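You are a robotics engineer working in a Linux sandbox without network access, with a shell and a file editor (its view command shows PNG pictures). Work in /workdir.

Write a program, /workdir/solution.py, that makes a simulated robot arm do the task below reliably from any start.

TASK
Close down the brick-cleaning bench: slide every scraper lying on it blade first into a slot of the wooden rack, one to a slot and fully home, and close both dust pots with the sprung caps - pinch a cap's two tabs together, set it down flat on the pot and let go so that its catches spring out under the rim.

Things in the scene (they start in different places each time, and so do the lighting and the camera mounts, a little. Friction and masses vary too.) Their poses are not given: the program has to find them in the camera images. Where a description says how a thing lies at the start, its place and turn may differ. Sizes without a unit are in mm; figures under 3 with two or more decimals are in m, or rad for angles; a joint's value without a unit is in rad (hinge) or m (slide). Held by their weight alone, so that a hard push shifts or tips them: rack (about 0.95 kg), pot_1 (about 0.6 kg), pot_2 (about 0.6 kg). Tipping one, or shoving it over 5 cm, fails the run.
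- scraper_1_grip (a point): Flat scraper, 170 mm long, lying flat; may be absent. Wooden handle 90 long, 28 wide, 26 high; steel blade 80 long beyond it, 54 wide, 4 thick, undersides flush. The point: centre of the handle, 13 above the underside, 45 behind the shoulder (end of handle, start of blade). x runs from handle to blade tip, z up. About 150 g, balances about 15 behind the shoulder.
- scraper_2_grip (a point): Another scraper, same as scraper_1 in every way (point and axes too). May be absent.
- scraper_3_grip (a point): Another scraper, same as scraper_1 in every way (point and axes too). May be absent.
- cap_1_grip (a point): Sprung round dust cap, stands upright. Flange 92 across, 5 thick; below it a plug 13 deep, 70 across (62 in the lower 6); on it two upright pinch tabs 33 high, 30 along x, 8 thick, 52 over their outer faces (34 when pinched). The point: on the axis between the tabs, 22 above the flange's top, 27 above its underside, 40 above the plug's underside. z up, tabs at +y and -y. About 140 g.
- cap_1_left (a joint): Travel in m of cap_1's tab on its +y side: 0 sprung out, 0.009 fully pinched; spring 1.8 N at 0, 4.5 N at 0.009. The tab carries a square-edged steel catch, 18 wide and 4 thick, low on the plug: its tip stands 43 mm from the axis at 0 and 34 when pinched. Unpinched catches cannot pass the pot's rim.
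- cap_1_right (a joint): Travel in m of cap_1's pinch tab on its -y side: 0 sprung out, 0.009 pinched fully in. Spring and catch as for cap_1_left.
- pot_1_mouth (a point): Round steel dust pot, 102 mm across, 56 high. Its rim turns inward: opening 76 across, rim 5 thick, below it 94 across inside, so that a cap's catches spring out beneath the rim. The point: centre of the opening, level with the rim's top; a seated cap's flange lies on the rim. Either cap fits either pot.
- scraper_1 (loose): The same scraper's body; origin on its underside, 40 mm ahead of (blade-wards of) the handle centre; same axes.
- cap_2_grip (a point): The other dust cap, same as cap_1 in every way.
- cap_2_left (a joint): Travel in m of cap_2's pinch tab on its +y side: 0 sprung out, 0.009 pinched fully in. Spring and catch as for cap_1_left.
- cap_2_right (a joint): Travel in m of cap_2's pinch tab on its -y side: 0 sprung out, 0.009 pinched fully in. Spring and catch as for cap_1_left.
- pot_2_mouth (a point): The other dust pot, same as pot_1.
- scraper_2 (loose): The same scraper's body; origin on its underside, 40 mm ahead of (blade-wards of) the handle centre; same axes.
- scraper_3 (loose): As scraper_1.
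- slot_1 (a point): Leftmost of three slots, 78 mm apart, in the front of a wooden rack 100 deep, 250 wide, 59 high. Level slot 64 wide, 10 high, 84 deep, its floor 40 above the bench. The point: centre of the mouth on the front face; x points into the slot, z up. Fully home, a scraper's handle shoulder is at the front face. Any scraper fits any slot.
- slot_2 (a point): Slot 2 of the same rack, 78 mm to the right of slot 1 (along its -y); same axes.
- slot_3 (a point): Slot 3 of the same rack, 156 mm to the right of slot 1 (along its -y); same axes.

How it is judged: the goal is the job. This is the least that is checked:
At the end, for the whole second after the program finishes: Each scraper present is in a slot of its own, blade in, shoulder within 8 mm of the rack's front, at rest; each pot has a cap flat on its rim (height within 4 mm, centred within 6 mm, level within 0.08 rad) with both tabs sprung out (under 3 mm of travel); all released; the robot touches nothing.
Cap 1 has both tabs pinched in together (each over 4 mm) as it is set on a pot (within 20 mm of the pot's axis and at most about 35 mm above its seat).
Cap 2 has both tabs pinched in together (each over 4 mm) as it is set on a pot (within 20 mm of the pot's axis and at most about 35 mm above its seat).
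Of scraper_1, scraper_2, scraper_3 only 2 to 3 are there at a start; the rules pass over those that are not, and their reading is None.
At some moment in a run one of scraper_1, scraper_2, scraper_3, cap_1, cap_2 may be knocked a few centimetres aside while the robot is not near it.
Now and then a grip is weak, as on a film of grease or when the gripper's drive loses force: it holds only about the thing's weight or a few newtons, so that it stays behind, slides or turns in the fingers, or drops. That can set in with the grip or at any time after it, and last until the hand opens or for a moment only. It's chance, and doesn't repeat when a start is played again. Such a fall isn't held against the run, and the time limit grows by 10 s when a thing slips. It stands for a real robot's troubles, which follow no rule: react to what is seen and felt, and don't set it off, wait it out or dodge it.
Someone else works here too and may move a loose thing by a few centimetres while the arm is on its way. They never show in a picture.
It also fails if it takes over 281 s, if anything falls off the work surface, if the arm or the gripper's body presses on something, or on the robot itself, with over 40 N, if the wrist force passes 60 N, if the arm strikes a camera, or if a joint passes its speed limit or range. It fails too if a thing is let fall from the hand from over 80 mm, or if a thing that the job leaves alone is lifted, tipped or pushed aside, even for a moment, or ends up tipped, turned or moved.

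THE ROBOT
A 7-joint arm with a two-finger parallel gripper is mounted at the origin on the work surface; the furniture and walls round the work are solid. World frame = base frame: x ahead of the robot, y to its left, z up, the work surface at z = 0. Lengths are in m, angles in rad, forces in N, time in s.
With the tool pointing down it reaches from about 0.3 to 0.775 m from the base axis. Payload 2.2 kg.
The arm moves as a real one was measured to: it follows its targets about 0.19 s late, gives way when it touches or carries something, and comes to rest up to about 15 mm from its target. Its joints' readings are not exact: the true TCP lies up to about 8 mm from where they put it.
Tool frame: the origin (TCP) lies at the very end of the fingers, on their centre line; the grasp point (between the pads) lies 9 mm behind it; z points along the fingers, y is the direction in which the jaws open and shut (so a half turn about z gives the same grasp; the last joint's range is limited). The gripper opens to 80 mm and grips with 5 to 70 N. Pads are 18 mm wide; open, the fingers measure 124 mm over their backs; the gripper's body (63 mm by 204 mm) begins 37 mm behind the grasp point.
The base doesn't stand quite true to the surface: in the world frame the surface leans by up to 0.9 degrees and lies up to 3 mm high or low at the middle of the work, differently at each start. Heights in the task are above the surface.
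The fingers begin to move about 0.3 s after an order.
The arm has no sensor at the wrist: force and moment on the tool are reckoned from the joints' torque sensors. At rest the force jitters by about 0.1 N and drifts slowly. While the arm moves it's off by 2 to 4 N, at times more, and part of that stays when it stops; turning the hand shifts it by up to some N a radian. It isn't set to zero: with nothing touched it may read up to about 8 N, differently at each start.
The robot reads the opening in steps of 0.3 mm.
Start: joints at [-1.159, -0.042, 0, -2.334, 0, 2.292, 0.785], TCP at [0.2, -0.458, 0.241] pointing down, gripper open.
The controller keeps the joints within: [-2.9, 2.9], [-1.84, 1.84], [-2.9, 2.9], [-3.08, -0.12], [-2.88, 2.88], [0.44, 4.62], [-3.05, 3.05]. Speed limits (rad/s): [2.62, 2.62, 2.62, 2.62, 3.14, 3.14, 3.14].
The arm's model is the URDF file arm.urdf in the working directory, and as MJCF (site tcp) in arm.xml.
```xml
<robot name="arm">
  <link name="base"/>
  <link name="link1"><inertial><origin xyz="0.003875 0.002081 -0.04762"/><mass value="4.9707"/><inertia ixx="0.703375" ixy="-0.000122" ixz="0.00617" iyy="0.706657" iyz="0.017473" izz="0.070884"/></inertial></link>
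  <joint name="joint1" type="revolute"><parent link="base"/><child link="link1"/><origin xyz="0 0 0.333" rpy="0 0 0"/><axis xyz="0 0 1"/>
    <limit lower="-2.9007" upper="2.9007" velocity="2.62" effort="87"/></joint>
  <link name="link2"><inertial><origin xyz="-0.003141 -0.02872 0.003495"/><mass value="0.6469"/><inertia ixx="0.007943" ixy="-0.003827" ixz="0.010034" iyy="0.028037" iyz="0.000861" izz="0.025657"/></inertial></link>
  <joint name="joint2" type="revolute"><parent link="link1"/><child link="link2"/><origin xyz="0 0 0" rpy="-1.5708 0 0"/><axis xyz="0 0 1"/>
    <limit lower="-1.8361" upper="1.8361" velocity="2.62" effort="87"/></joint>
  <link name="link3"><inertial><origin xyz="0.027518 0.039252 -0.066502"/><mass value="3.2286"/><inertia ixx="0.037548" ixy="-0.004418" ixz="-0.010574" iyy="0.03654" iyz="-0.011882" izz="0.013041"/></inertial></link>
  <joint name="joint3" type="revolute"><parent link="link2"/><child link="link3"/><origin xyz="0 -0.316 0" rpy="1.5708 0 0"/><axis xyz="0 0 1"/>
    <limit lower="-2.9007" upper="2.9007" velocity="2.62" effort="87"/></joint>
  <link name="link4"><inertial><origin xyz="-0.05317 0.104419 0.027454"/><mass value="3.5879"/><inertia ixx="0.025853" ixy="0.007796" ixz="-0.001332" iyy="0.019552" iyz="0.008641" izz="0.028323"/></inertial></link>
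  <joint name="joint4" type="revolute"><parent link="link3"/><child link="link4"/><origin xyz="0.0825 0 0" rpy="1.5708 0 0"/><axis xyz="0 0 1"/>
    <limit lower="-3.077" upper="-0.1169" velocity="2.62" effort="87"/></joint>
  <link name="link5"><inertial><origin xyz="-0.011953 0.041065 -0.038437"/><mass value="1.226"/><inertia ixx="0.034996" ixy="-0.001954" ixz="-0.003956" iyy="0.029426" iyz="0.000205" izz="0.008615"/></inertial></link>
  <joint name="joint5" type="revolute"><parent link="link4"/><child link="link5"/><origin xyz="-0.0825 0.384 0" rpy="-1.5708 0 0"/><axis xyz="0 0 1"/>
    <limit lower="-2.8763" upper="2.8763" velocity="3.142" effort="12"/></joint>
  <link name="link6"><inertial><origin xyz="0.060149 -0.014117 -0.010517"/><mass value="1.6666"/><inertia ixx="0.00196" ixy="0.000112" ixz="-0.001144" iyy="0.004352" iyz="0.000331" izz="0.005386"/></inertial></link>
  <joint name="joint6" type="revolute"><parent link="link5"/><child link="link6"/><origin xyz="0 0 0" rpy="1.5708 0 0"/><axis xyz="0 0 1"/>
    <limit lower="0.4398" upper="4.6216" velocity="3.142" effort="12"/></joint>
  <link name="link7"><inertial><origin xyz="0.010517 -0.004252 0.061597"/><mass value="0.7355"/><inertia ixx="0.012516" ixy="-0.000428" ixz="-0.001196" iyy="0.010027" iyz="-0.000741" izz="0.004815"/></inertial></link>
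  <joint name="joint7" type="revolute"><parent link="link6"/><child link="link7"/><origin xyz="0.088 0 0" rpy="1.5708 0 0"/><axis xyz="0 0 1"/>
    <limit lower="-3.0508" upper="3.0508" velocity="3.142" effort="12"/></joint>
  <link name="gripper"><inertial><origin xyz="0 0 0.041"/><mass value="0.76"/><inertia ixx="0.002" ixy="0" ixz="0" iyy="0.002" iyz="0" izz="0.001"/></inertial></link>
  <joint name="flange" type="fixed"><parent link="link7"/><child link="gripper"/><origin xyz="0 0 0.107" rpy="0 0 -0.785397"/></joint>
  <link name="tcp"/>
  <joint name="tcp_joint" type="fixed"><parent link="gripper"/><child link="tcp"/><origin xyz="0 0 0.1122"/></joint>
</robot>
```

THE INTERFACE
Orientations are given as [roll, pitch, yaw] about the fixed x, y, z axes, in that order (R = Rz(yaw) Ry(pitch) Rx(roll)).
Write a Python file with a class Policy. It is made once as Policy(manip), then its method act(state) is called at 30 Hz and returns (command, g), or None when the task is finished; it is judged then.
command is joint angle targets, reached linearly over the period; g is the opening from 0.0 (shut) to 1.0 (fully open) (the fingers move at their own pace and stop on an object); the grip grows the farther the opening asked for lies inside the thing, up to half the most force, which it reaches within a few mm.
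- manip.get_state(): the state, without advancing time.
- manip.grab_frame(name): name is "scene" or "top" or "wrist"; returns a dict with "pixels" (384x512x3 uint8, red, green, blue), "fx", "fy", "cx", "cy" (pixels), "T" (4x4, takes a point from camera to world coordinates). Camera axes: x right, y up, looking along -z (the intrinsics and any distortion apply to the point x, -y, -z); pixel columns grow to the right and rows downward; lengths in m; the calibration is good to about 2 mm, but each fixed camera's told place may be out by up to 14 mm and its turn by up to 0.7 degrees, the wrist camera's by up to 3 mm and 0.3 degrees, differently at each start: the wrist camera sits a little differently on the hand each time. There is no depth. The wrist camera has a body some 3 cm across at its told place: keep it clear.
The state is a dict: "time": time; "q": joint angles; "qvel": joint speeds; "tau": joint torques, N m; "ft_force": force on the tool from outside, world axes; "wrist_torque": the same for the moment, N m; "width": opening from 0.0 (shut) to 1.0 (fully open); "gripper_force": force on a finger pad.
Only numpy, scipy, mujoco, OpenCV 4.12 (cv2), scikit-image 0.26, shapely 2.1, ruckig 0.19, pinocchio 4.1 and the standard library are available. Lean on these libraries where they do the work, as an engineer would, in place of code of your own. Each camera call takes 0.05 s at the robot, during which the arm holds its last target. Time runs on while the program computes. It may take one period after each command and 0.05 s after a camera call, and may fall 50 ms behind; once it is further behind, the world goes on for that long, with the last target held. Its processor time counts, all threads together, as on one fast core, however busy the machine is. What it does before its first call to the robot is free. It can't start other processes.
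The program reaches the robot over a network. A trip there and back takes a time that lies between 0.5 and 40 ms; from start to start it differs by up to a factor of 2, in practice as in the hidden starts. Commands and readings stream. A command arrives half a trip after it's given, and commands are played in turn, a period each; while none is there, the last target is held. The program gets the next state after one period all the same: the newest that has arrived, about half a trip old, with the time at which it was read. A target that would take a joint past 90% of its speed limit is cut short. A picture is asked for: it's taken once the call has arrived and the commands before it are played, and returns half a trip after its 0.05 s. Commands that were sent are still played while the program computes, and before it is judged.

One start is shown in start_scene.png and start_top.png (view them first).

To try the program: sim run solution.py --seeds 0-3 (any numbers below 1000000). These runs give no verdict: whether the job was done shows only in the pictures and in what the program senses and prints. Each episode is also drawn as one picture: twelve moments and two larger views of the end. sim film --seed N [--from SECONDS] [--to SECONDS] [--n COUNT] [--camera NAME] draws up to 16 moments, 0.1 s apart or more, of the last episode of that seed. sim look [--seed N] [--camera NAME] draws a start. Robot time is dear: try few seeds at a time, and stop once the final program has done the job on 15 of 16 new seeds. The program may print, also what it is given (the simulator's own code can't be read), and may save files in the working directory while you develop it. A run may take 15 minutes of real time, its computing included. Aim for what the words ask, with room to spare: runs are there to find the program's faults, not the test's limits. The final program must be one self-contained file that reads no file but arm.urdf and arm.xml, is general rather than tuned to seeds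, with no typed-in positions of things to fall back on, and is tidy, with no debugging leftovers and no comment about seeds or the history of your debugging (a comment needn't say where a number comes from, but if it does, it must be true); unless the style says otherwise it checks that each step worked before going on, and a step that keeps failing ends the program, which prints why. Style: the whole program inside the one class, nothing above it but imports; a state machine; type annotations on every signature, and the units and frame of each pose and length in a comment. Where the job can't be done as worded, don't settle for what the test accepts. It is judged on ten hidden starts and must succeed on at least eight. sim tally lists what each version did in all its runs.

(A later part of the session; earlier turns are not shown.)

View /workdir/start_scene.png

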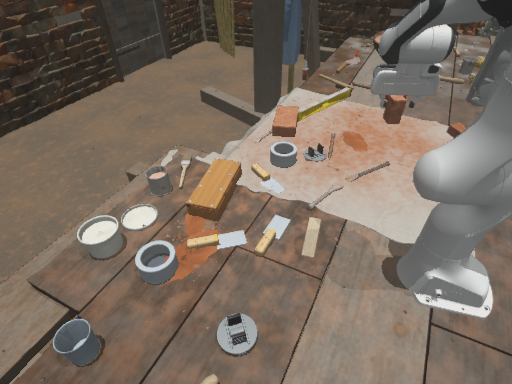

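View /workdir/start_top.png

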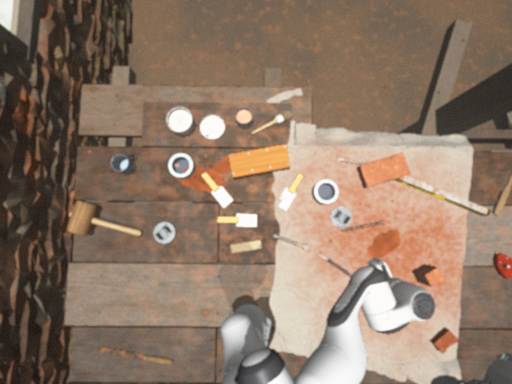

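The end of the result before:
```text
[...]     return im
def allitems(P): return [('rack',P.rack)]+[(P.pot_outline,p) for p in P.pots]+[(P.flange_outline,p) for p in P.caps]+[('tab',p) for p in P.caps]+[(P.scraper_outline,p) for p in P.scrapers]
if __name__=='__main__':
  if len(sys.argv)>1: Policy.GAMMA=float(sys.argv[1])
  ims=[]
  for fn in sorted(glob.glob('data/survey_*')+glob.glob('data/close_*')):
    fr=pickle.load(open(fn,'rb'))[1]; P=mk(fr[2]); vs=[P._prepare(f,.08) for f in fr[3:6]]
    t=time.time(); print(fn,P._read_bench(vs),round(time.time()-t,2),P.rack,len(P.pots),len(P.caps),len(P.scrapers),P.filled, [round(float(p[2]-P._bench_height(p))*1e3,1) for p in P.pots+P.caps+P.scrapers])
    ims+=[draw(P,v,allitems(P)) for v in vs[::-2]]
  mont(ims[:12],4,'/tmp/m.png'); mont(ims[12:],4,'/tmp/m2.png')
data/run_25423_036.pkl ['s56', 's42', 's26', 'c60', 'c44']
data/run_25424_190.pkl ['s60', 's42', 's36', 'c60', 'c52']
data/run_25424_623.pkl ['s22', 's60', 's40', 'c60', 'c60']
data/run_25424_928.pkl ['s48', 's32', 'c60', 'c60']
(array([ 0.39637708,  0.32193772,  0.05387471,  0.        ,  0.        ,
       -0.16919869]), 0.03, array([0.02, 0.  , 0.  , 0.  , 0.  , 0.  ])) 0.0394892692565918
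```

```bash
cd /workdir && cat > dev/inj2.txt <<'EOF'
    sab=False; ncap=0; nscr=0
    def _choose(s):
        r = yield from super()._choose()
        if r=='pick_cap': s.sab=True
        if r=='pick_scraper' and len(s.filled)==1 and not s.nscr: s.sab=True; s.nscr=1
        return r
    def _hemmed_in(s):
        r=super()._hemmed_in(); s.say('  hemmed',r,s.sab)
        if r: s.sab=False
        return r or s.sab
    def _plan_drag(s):
        press,op,shift=super()._plan_drag()
        if s.sab:
            s.sab=False
            if s.kind=='cap':
                pot=s.pots[s.place]; c=[]
                for sg in (1,-1):
                    t=pot[:2]+sg*0.099*np.array([-np.sin(s.thing[5]),np.cos(s.thing[5])]); c.append(t-s.thing[:2])
                d=min(c,key=np.linalg.norm)
                if np.linalg.norm(d)>0.09:
                    d=pot[:2]-s.thing[:2]; d*=1-0.099/np.linalg.norm(d)
            else:
                t=s._in_slot(next(iter(s.filled)),-0.06,0)[:2]; tip=s._transform(s.thing,np.array([.06,0,0]))[:2]
                d=t-tip
                if np.linalg.norm(d)>0.14: d*=0.14/np.linalg.norm(d)
            shift=np.r_[d,0,0,0,0]
        s.say('  drag',s.thing,shift)
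        return press,op,shift
    def _drag_clear(s):
        g=super()._drag_clear(); k=0
        try:
            while True:
                next(g); k+=1
                if k%15==0: s.say('     f',np.round(s.forces[-1],1).tolist(),(s._hand()-s.goal)[:3],round(s.goal[2]*1e3,1))
                yield
        except StopIteration as e: return e.value
EOF
cat solution.py dev/wrap.txt dev/inj2.txt > dev/dbg.py; rm -f /tmp/mark; touch /tmp/mark; sim run dev/dbg.py --seeds 102-103; for f in $(find data -name 'run_*.txt' -newer /tmp/mark); do echo $f; grep -v "rack \[\|racked\|covered" $f; done
```

```text
seed 102: ran (179.57 s, 10.63 s of it while the program computed)
  peaks (forces smoothed over 0.04 s; joint_speed as a share of its limit): {'wrist_N': 11.42, 'joint_speed': 0.55}; upsets: ['scraper_3 knocked at 10.8 s', 'scraper_1 was moved 26 mm at 11.6 s']
  printed:
    data/run_26709_986.pkl
    Recovering at 40 s: the scraper is hemmed in.
    Recovering at 82 s: the scraper sits askew in the fingers.
    Recovering at 114 s: the cap is hemmed in.
    Recovering at 142 s: the cap is hemmed in.
    Done: 3 scrapers racked and 2 pots closed.
seed 103: ran (136.93 s, 8.67 s of it while the program computed)
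  peaks (forces smoothed over 0.04 s; joint_speed as a share of its limit): {'wrist_N': 6.58, 'joint_speed': 0.54}; upsets: ['rack was moved 18 mm at 13.0 s', 'cap_1 knocked at 23.4 s']
  printed:
    data/run_26709_913.pkl
    Recovering at 36 s: the scraper is hemmed in.
    Recovering at 71 s: the cap is hemmed in.
    Recovering at 100 s: the cap is hemmed in.
    Done: 2 scrapers racked and 2 pots closed.
seed 102 drawn, picture: /workdir/pics/film_34_102.png
seed 103 drawn, picture: /workdir/pics/film_34_103.png
2 run
data/run_26709_913.txt
0.0 f-1 == start 0
0.2 f0 == survey 0
7.8 f4   bench 2 2 set() set()
7.8 f4 == choose 0
10.1 f4 == pick_scraper 0
12.1 f5   scr [491.8  95.2  -1.6   0.5  -1.6 622. ]
13.6 f6   scr [490.7  95.7  -2.2   0.6  -3.  621.5]
13.6 f6   hemmed False False
16.6 f6   feel False [0.1 0.  0. ] [-0.0, 0.1, 0.3]
18.6 f7   held [19.3 -1.  -7.5 -0.  -9.4  2.7] 27.6
19.6 f7 == insert 0
21.0 f8   held [ 19.1  -0.9  -7.9  -0.  -16.1   0.5] 27.6
23.2 f9   held [ 19.2  -0.8  -7.8  -0.  -16.4   0. ] 27.6
25.7 f9   feel False [ 0.1 -0.2 -0. ] [-0.0, 0.2, -0.0]
28.6 f10   feel False [-1.4 -0.1 -0.4] [-0.9, -0.1, -0.1]
29.5 f10 == check_rack 0
31.8 f11 == choose 0
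31.8 f11 == pick_scraper 1
34.2 f12   scr [ 414.2  311.    -0.2    0.3   -1.1 -904.2]
35.9 f13   scr [ 413.1  312.4   -1.9    0.8   -3.1 -907.4]
35.9 f13   hemmed False True
35.9 f13 RETRY the scraper is hemmed in
35.9 f13 == drag_clear 1
35.9 f13   drag [ 413.1  312.4   -1.9    0.8   -3.1 -907.4] [  35.4 -135.4    0.     0.     0.     0. ]
36.9 f13      f [-0.5, 0.3, 2.6] [0.4 0.7 0.4] 69.7
37.4 f13      f [-0.3, 0.5, 2.6] [0.2 0.5 0.2] 69.7
37.9 f13      f [-0.1, 0.9, 3.3] [-0.5 -1.6 -1. ] 64.0
38.4 f13      f [0.2, 0.8, 4.0] [-0.4  0.   2.1] 61.0
38.9 f13      f [-0.2, 0.5, 3.9] [-0.3  0.   2.4] 48.8
39.4 f13      f [1.2, 1.0, 3.8] [-0.1  0.1  2.5] 36.3
39.9 f13      f [0.9, 0.8, 4.4] [-0.1  0.1  2.5] 23.8
40.0 f13   feel True [ 0.4  0.5 12.2] [-0.4, -0.7, 1.7]
40.4 f13      f [0.2, 1.9, 3.6] [0.9 3.5 0.2] 26.0
40.9 f13      f [0.3, 2.0, 3.7] [-0.4  3.9  0.2] 25.9
41.4 f13      f [-0.0, 1.4, 3.6] [-0.7  3.7  0.3] 25.8
41.9 f13      f [0.6, 2.1, 5.4] [-0.8  3.6  0.4] 25.7
42.4 f13      f [-0.1, 2.2, 5.2] [-0.8  3.6  0.5] 25.5
42.9 f13      f [0.9, 1.7, 5.6] [-0.8  3.7  0.5] 25.4
43.4 f13      f [0.6, 3.3, 6.0] [-0.8  3.7  0.6] 25.3
43.9 f13      f [0.6, 2.3, 6.2] [-0.7  3.7  0.7] 25.2
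44.4 f13      f [-0.1, 2.6, 8.5] [0.4 1.1 0.7] 25.1
44.9 f13      f [0.7, 0.7, 2.0] [ -0.6  -1.9 -15. ] 42.6
45.4 f13      f [0.3, 0.3, 3.1] [-0.6 -1.4 -1.9] 74.0
45.4 f13 == pick_scraper 1
46.6 f14   scr [  444.6   177.5    -0.6     0.2    -1.8 -1057.2]
48.3 f15   scr [  443.7   179.2    -2.1     0.8    -3.3 -1054.7]
48.3 f15   hemmed False False
51.4 f15   feel False [ 0.1 -0.1 -0. ] [-0.3, -0.0, 0.2]
53.4 f16   held [19.4 -0.8 -7.6  0.  -6.8 -2.8] 27.6
54.4 f16 == insert 1
56.5 f17   held [19.4 -0.7 -7.6  0.  -3.5 -1.4] 27.6
58.6 f18   held [19.4 -0.7 -7.5  0.   6.5  2.3] 27.6
61.4 f18   feel False [ 0.1  0.3 -0. ] [-0.1, -0.0, 0.2]
64.3 f19   feel False [-0.4 -0.2 -0.2] [0.0, 0.3, 0.2]
65.2 f19 == check_rack 1
67.4 f20 == choose 1
67.6 f20 == pick_cap 0
69.6 f21   cap [ 530.1 -445.9   -2.1   -1.6   -0.3  606.6] -0.001
70.7 f22   cap [ 530.1 -444.6   -1.2   -1.5   -0.6  607.1] 0.0
70.7 f22   hemmed False True
70.7 f22 RETRY the cap is hemmed in
70.7 f22 == drag_clear 0
70.7 f22   drag [ 530.1 -444.6   -1.2   -1.5   -0.6  607.1] [15.8 41.5  0.   0.   0.   0. ]
71.2 f22      f [-0.7, 0.9, 2.0] [ 0.5 -0.8  0.4] 82.9
71.7 f22      f [-0.6, 1.0, 2.4] [ 0.2 -0.5  0. ] 82.9
72.2 f22      f [-0.9, 0.4, 2.5] [1.6 0.  0. ] 89.8
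72.7 f22      f [-0.6, 1.0, 3.0] [-0.4 -0.1  3.1] 84.5
73.2 f22      f [-0.6, 1.3, 3.6] [-1.5  0.9  2.6] 72.1
73.7 f22      f [0.4, 1.7, 4.0] [-0.7  0.3  2.5] 59.6
74.1 f22   feel True [ 0.4 -0.6 13.9] [-1.4, 0.6, 2.1]
74.2 f22      f [-1.9, 1.9, 5.0] [ 0.7 -0.7  0.3] 53.4
74.7 f22      f [-1.6, -0.5, 5.2] [ 0.5 -4.8  0.4] 53.1
75.2 f22      f [-2.0, -0.7, 4.7] [-0.6 -4.1  0.8] 52.7
75.7 f22      f [-0.1, 0.1, 6.3] [-0.3 -1.8  1.1] 52.4
76.2 f22      f [0.3, 1.0, 3.5] [ 0.1 -0.6 -6.4] 60.2
76.7 f22      f [0.3, 2.1, 3.4] [ 0.5  0.9 -2. ] 99.6
76.9 f22 == pick_cap 0
77.9 f23   cap [  535.7  -418.3    -1.9     1.8    -0.2 -1939.2] 0.0
81.1 f24   cap [  537.2  -413.3    -2.6     1.5    -0.6 -1957.9] 0.0
82.4 f25   cap [  537.5  -412.6    -1.9     2.3    -0.5 -1974.8] 0.0
82.4 f25   hemmed False False
84.9 f25   feel False [ 0. -0.  0.] [-0.1, 0.3, 0.1]
87.0 f26   held [ -1.   -0.4 -28.6   0.   -0.5   0.2] 31.7
87.7 f26 == seat_cap 0
90.7 f27   held [ -1.5  -0.3 -28.3   0.   -1.2   0.2] 31.7
90.7 f27   pot [ 582.2 -304.7   55.8   -0.    -0.    -0. ]
93.5 f27   feel True [ 0.5 -0.3  5.4] [-1.5, 0.2, 4.2]
94.4 f27 == check_pot 0
96.2 f28   cap [ 581.7 -306.    44.9    0.5    0.6 -450. ] 0.001
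96.2 f28   seated True [ 0.4  0.2  2.5  0.5  0.6 34.6]
96.2 f28 == choose 0
96.4 f28 == pick_cap 1
99.1 f29   cap [ 569.6  294.4   -1.2    0.8   -1.7 -172.4] 0.0
100.2 f30   cap [ 569.1  294.9   -0.2    0.8   -2.6 -174.9] 0.0
100.2 f30   hemmed False True
100.2 f30 RETRY the cap is hemmed in
100.2 f30 == drag_clear 1
100.2 f30   drag [ 569.1  294.9   -0.2    0.8   -2.6 -174.9] [ 30.6 -55.3   0.    0.    0.    0. ]
100.8 f30      f [-0.5, 1.4, 2.8] [-0.1  0.  -0.2] 83.8
101.2 f30      f [-0.6, 1.4, 2.8] [-0.1  0.  -0.2] 83.8
101.8 f30      f [0.2, 0.6, 2.8] [2.  0.4 1. ] 90.8
102.2 f30      f [0.8, 1.0, 3.0] [-0.1 -0.5  2.3] 87.8
102.8 f30      f [0.3, 0.8, 3.6] [-0.9 -0.9  2.7] 75.6
103.2 f30      f [-0.2, 2.1, 3.0] [-0.3 -0.4  2.6] 63.1
103.8 f30   feel True [ 0.3  0.  13.2] [0.8, -1.9, 1.9]
103.8 f30      f [0.6, 0.2, 4.9] [0.4 0.3 0. ] 54.0
104.2 f30      f [0.1, 2.1, 3.1] [-1.9  4.9  0.3] 53.9
104.8 f30      f [0.1, 1.8, 2.3] [-1.9  2.8  0.3] 53.6
105.2 f30      f [0.2, 1.9, 2.5] [-1.3  3.1 -0.2] 53.3
105.8 f30      f [-1.0, 1.0, 2.4] [-1.2  2.4 -0.1] 53.1
106.2 f30      f [-0.8, 1.7, 3.4] [ 0.   0.1 -1. ] 54.0
106.8 f30      f [0.0, 1.3, 3.2] [ 2.2  1.  -7.7] 96.6
107.0 f30 == pick_cap 1
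108.0 f31   cap [ 569.   294.9   -2.4    0.2   -3.5 -173.7] 0.001
109.3 f32   cap [ 570.2  294.8   -1.1    0.9   -1.7 -175. ] 0.0
110.4 f33   cap [ 569.6  295.3   -0.5    0.9   -2.6 -177.2] 0.0
110.4 f33   hemmed False False
113.0 f33   feel False [-0.   0.2  0. ] [0.4, 0.2, 0.5]
115.0 f34   held [ -0.7  -0.8 -29.3  -0.   -2.1   0.1] 31.7
115.8 f34 == seat_cap 1
118.0 f35   held [ -0.8  -0.7 -29.3  -0.   -2.6   0.1] 31.7
118.0 f35   pot [645.6 155.   57.1   0.   -0.   -0. ]
120.6 f35   feel True [0.1 0.1 4.6] [-1.3, -0.1, 3.0]
121.5 f35 == check_pot 1
123.4 f36   cap [644.4 153.7  44.3   0.1   0.  227.6] 0.0
123.4 f36   seated True [-1.6  0.6  0.1  0.1  0.  -5.6]
123.4 f36 == choose 1
123.5 f36 == survey 1
131.1 f40   bench 0 0 {0, 1} {0, 1}
131.1 f40 == check_rack 1
135.3 f41 == choose 1
data/run_26709_986.txt
0.0 f-1 == start 0
0.2 f0 == survey 0
7.6 f4   bench 3 2 set() set()
7.6 f4 == choose 0
10.5 f4 == pick_scraper 0
12.7 f5   scr [ 432.5  221.8   -2.8    0.4   -0.8 1406.1]
14.2 f6   scr [ 433.1  223.3   -1.2    0.4   -1.5 1403.7]
15.7 f7   scr [ 432.3  223.8   -1.6    0.5   -1.6 1405.1]
15.7 f7   hemmed False False
18.4 f7   feel False [ 0.   0.1 -0. ] [-0.3, -0.2, 0.3]
20.5 f8   held [19.   0.8 -8.  -0.  -7.5  1.5] 27.6
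21.4 f8 == insert 0
23.9 f9   held [19.   0.9 -8.2 -0.  -9.8  0.2] 27.6
26.1 f10   held [19.   0.8 -8.1 -0.  -9.6  0.6] 27.6
28.6 f10   feel False [ 0.   0.1 -0. ] [-0.3, -0.4, 0.1]
31.4 f11   feel False [-1.   0.1 -0.3] [-1.3, -0.2, -0.4]
32.3 f11 == check_rack 0
34.6 f12 == choose 0
34.7 f12 == pick_scraper 1
37.2 f13   scr [ 531.5   41.5   -2.    -0.6   -0.7 1843.8]
38.6 f14   scr [ 532.3   40.4   -2.5    0.1   -1.  1842.6]
40.2 f15   scr [ 532.    39.4   -3.4    0.2   -2.4 1843.4]
40.2 f15   hemmed True True
40.2 f15 RETRY the scraper is hemmed in
40.2 f15 == drag_clear 1
40.2 f15   drag [ 532.    39.4   -3.4    0.2   -2.4 1843.4] [-24.7 -24.7   0.    0.    0.    0. ]
41.4 f15      f [2.4, -2.4, 0.4] [ 0.5 -0.1  0.2] 67.5
41.9 f15      f [2.6, -2.3, 0.6] [ 0.4 -0.1  0.1] 67.5
42.4 f15      f [3.4, -2.4, -0.2] [-1.2  0.2  0. ] 62.5
42.9 f15      f [3.0, -3.1, 0.1] [-0.6  0.2  2.2] 57.3
43.4 f15      f [3.1, -2.3, 0.5] [-0.2  0.1  2.6] 44.8
43.9 f15      f [3.6, -2.7, 0.2] [-0.   0.1  2.5] 32.3
44.3 f15   feel True [ 0.6  0.  15.1] [0.0, -0.2, 0.8]
44.4 f15      f [2.6, -1.8, 1.1] [1.3 0.4 0.2] 27.4
44.9 f15      f [3.1, -1.4, 0.8] [3.9 3.1 0.5] 27.0
45.4 f15      f [4.2, -1.3, 1.5] [2.7 2.5 0.7] 26.5
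45.9 f15      f [2.7, -1.5, 2.1] [0.4 0.3 0.3] 26.8
46.4 f15      f [2.6, -2.7, -1.2] [  0.6   0.1 -11.1] 66.9
46.7 f15 == pick_scraper 1
47.9 f16   scr [ 511.1   19.    -2.5   -0.2   -0.9 1701.6]
49.5 f17   scr [ 510.7   19.3   -3.4    0.2   -1.3 1702.5]
49.5 f17   hemmed False False
52.4 f17   feel False [ 1.5 -0.1  1.8] [-0.1, 0.1, 1.5]
56.7 f18   held [ 20.6   0.8 -17.5  -0.    1.6   5.1] 27.6
57.6 f18 == insert 1
60.0 f19   held [ 20.5   0.8 -17.6  -0.    0.5   4.4] 27.6
62.2 f20   held [ 20.4   0.8 -17.6  -0.    0.1   4.4] 27.6
64.8 f20   feel False [ 0.  -0.  -0.1] [-0.2, 0.0, 0.0]
67.6 f21   feel False [-1.1 -0.1 -0.4] [-1.1, -0.2, -0.5]
68.5 f21 == check_rack 1
70.8 f22 == choose 1
70.8 f22 == pick_scraper 2
74.0 f23   scr [  374.5  -214.6    -5.3    -0.      0.9 -2799.5]
75.6 f24   scr [  376.3  -213.3    -6.3     0.1    -0.5 -2798.8]
75.6 f24   hemmed False False
78.6 f24   feel False [ 0.1  0.1 -0. ] [-0.7, 0.7, 0.5]
80.7 f25   held [  20.3   -1.9   -7.8   -0.     5.3 -140.2] 29.3
81.7 f25 RETRY the scraper sits askew in the fingers
81.7 f25 == put_down 2
85.0 f25   feel True [ 0.9 -0.5  3.7] [-1.4, 0.1, 2.9]
85.9 f25 == pick_scraper 2
88.2 f26   scr [  376.1  -216.4    -5.2    -0.1     0.1 -2578.3]
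89.9 f27   scr [  377.6  -214.9    -6.5    -0.1    -0.5 -2576.1]
89.9 f27   hemmed False False
92.8 f27   feel False [ 0. -0. -0.] [-0.1, 0.1, 0.2]
94.9 f28   held [21.   0.9 -7.3  0.   6.8 -2. ] 27.6
95.9 f28 == insert 2
98.9 f29   held [20.9  0.9 -6.8  0.   8.4 -1.5] 27.6
101.3 f30   held [20.9  0.9 -6.7  0.   8.8 -2. ] 27.6
104.0 f30   feel False [ 0.1  0.2 -0. ] [0.6, -0.7, 0.3]
106.8 f31   feel False [-1.8 -0.1 -0.6] [-0.6, -0.1, -0.4]
107.7 f31 == check_rack 2
110.0 f32 == choose 2
110.2 f32 == pick_cap 0
112.7 f33   cap [ 534.6  370.7   -0.1   -1.7   -0.7 1726.8] 0.0
113.9 f34   cap [ 533.6  371.1    0.5   -1.9   -0.9 1732.4] 0.0
113.9 f34   hemmed False True
113.9 f34 RETRY the cap is hemmed in
113.9 f34 == drag_clear 0
113.9 f34   drag [ 533.6  371.1    0.5   -1.9   -0.9 1732.4] [ 32.8 -21.6   0.    0.    0.    0. ]
114.5 f34      f [2.8, -1.9, 0.2] [ 0.2  0.3 -0.1] 84.9
115.0 f34      f [2.8, -2.1, 0.3] [ 0.2  0.3 -0.1] 84.9
115.5 f34      f [3.1, -3.0, -0.6] [0.9 0.5 0.9] 91.5
116.0 f34      f [3.1, -2.7, 0.8] [-1.1 -0.8  2.4] 85.5
116.5 f34      f [3.4, -1.8, 0.8] [-0.8 -0.7  2.6] 73.0
117.0 f34      f [3.0, -1.2, -0.2] [-0.2 -0.2  2.5] 60.5
117.2 f34   feel True [ 0.7  0.4 16.2] [-0.6, -0.0, 0.8]
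117.5 f34      f [2.1, -1.7, 0.0] [-0.2  1.3  0.4] 57.5
118.0 f34      f [2.4, -1.4, 0.1] [-2.5  2.2  0.6] 57.1
118.5 f34      f [1.7, -2.1, 0.7] [-2.6  2.2  0.9] 56.7
119.0 f34      f [1.2, -0.9, 0.4] [0.1 0.5 1. ] 56.6
119.5 f34      f [3.5, -2.1, -1.4] [  1.7   1.  -15.1] 91.1
119.8 f34 == pick_cap 0
120.8 f35   cap [ 564.2  361.6   -0.4   -1.4   -0.7 1341.9] 0.001
122.2 f36   cap [ 564.   361.8   -0.2   -2.1   -1.2 1371.1] 0.001
123.6 f37   cap [ 563.   362.1    0.5   -1.7   -1.4 1374. ] 0.0
123.6 f37   hemmed False False
126.3 f37   feel False [0.1 0.2 0.8] [0.0, 0.3, 0.9]
128.4 f38   held [  0.7   0.8 -27.5  -0.1  -2.3   0.4] 31.7
129.1 f38 == seat_cap 0
131.5 f39   held [  0.9   0.7 -28.   -0.1  -2.8   0.4] 31.7
131.5 f39   pot [644.  296.7  57.5   0.   -0.    0. ]
134.9 f39   feel False [0.8 0.3 3.6] [-0.5, -0.4, 3.4]
135.8 f39 == check_pot 0
137.7 f40   cap [646.3 291.3  44.8  -0.5   0.1 425.9] 0.001
137.7 f40   seated True [-0.8 -3.1  0.4 -0.5  0.1 -1.8]
137.7 f40 == choose 0
137.8 f40 == pick_cap 1
140.9 f41   cap [ 541.4 -419.4   -6.7   -1.6   -0.3  920.5] 0.0
142.1 f42   cap [ 541.5 -418.1   -6.2   -1.1   -0.5  929.8] 0.0
142.1 f42   hemmed False True
142.1 f42 RETRY the cap is hemmed in
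142.1 f42 == drag_clear 1
142.1 f42   drag [ 541.5 -418.1   -6.2   -1.1   -0.5  929.8] [14.5 63.5  0.   0.   0.   0. ]
142.5 f42      f [2.1, -3.0, 0.2] [ 0.1 -0.2 -0. ] 78.3
143.0 f42      f [2.4, -2.7, 0.5] [ 0.1 -0.2 -0. ] 78.3
143.5 f42      f [2.8, -2.1, -0.3] [ 1.9 -0.3  0.3] 84.8
144.0 f42      f [4.0, -1.5, -0.7] [-0.4 -0.2  3. ] 80.4
144.5 f42      f [2.7, -2.4, 0.0] [-1.5  0.9  2.6] 68.0
145.0 f42      f [3.0, -1.8, 1.3] [-0.6  0.3  2.5] 55.5
145.4 f42   feel True [ 0.4 -0.4 16.2] [-0.1, 0.6, 1.2]
145.5 f42      f [2.8, -1.5, 1.1] [ 0.6 -1.1  0.3] 50.8
146.0 f42      f [3.3, -4.4, 1.3] [ 0.7 -4.9  0.4] 50.6
146.5 f42      f [2.5, -3.2, 2.2] [-0.3 -4.1  0.8] 50.3
147.0 f42      f [2.2, -3.5, 3.8] [-0.6 -3.9  1.1] 50.1
147.5 f42      f [2.1, -3.6, 4.2] [-0.2 -2.   1.3] 49.8
148.0 f42      f [1.2, -3.0, 2.2] [ 0.2 -0.7 -3.8] 55.1
148.5 f42      f [2.1, -3.0, -0.3] [ 0.4  0.9 -4.4] 94.4
148.7 f42 == pick_cap 1
149.7 f43   cap [  552.3  -374.6    -6.1     1.4     0.  -1501.1] 0.001
152.9 f44   cap [  553.1  -374.8    -6.9     0.3    -0.7 -1497.3] 0.001
154.2 f45   cap [  553.5  -373.8    -6.3     0.8    -0.9 -1500.9] 0.0
154.2 f45   hemmed False False
156.8 f45   feel False [0.1 0.  0. ] [0.9, -0.1, -0.4]
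158.9 f46   held [ -1.1   1.1 -29.3  -0.   -0.7  -0.2] 31.7
159.6 f46 == seat_cap 1
162.2 f47   held [ -1.7   1.2 -28.7  -0.1  -1.4  -0.2] 31.7
162.2 f47   pot [ 579.2 -252.7   51.5   -0.    -0.     0. ]
164.9 f47   feel True [ 0.2 -0.3  4.9] [0.4, -0.9, 0.8]
165.8 f47 == check_pot 1
167.7 f48   cap [ 578.3 -254.    39.7    0.4    0.6 -412.2] 0.001
167.7 f48   seated True [-0.3  0.3  1.5  0.4  0.6  2. ]
167.7 f48 == choose 1
167.8 f48 == survey 1
175.2 f52   bench 0 0 {0, 1, 2} {0, 1}
175.2 f52 == check_rack 1
178.1 f53 == choose 2
```

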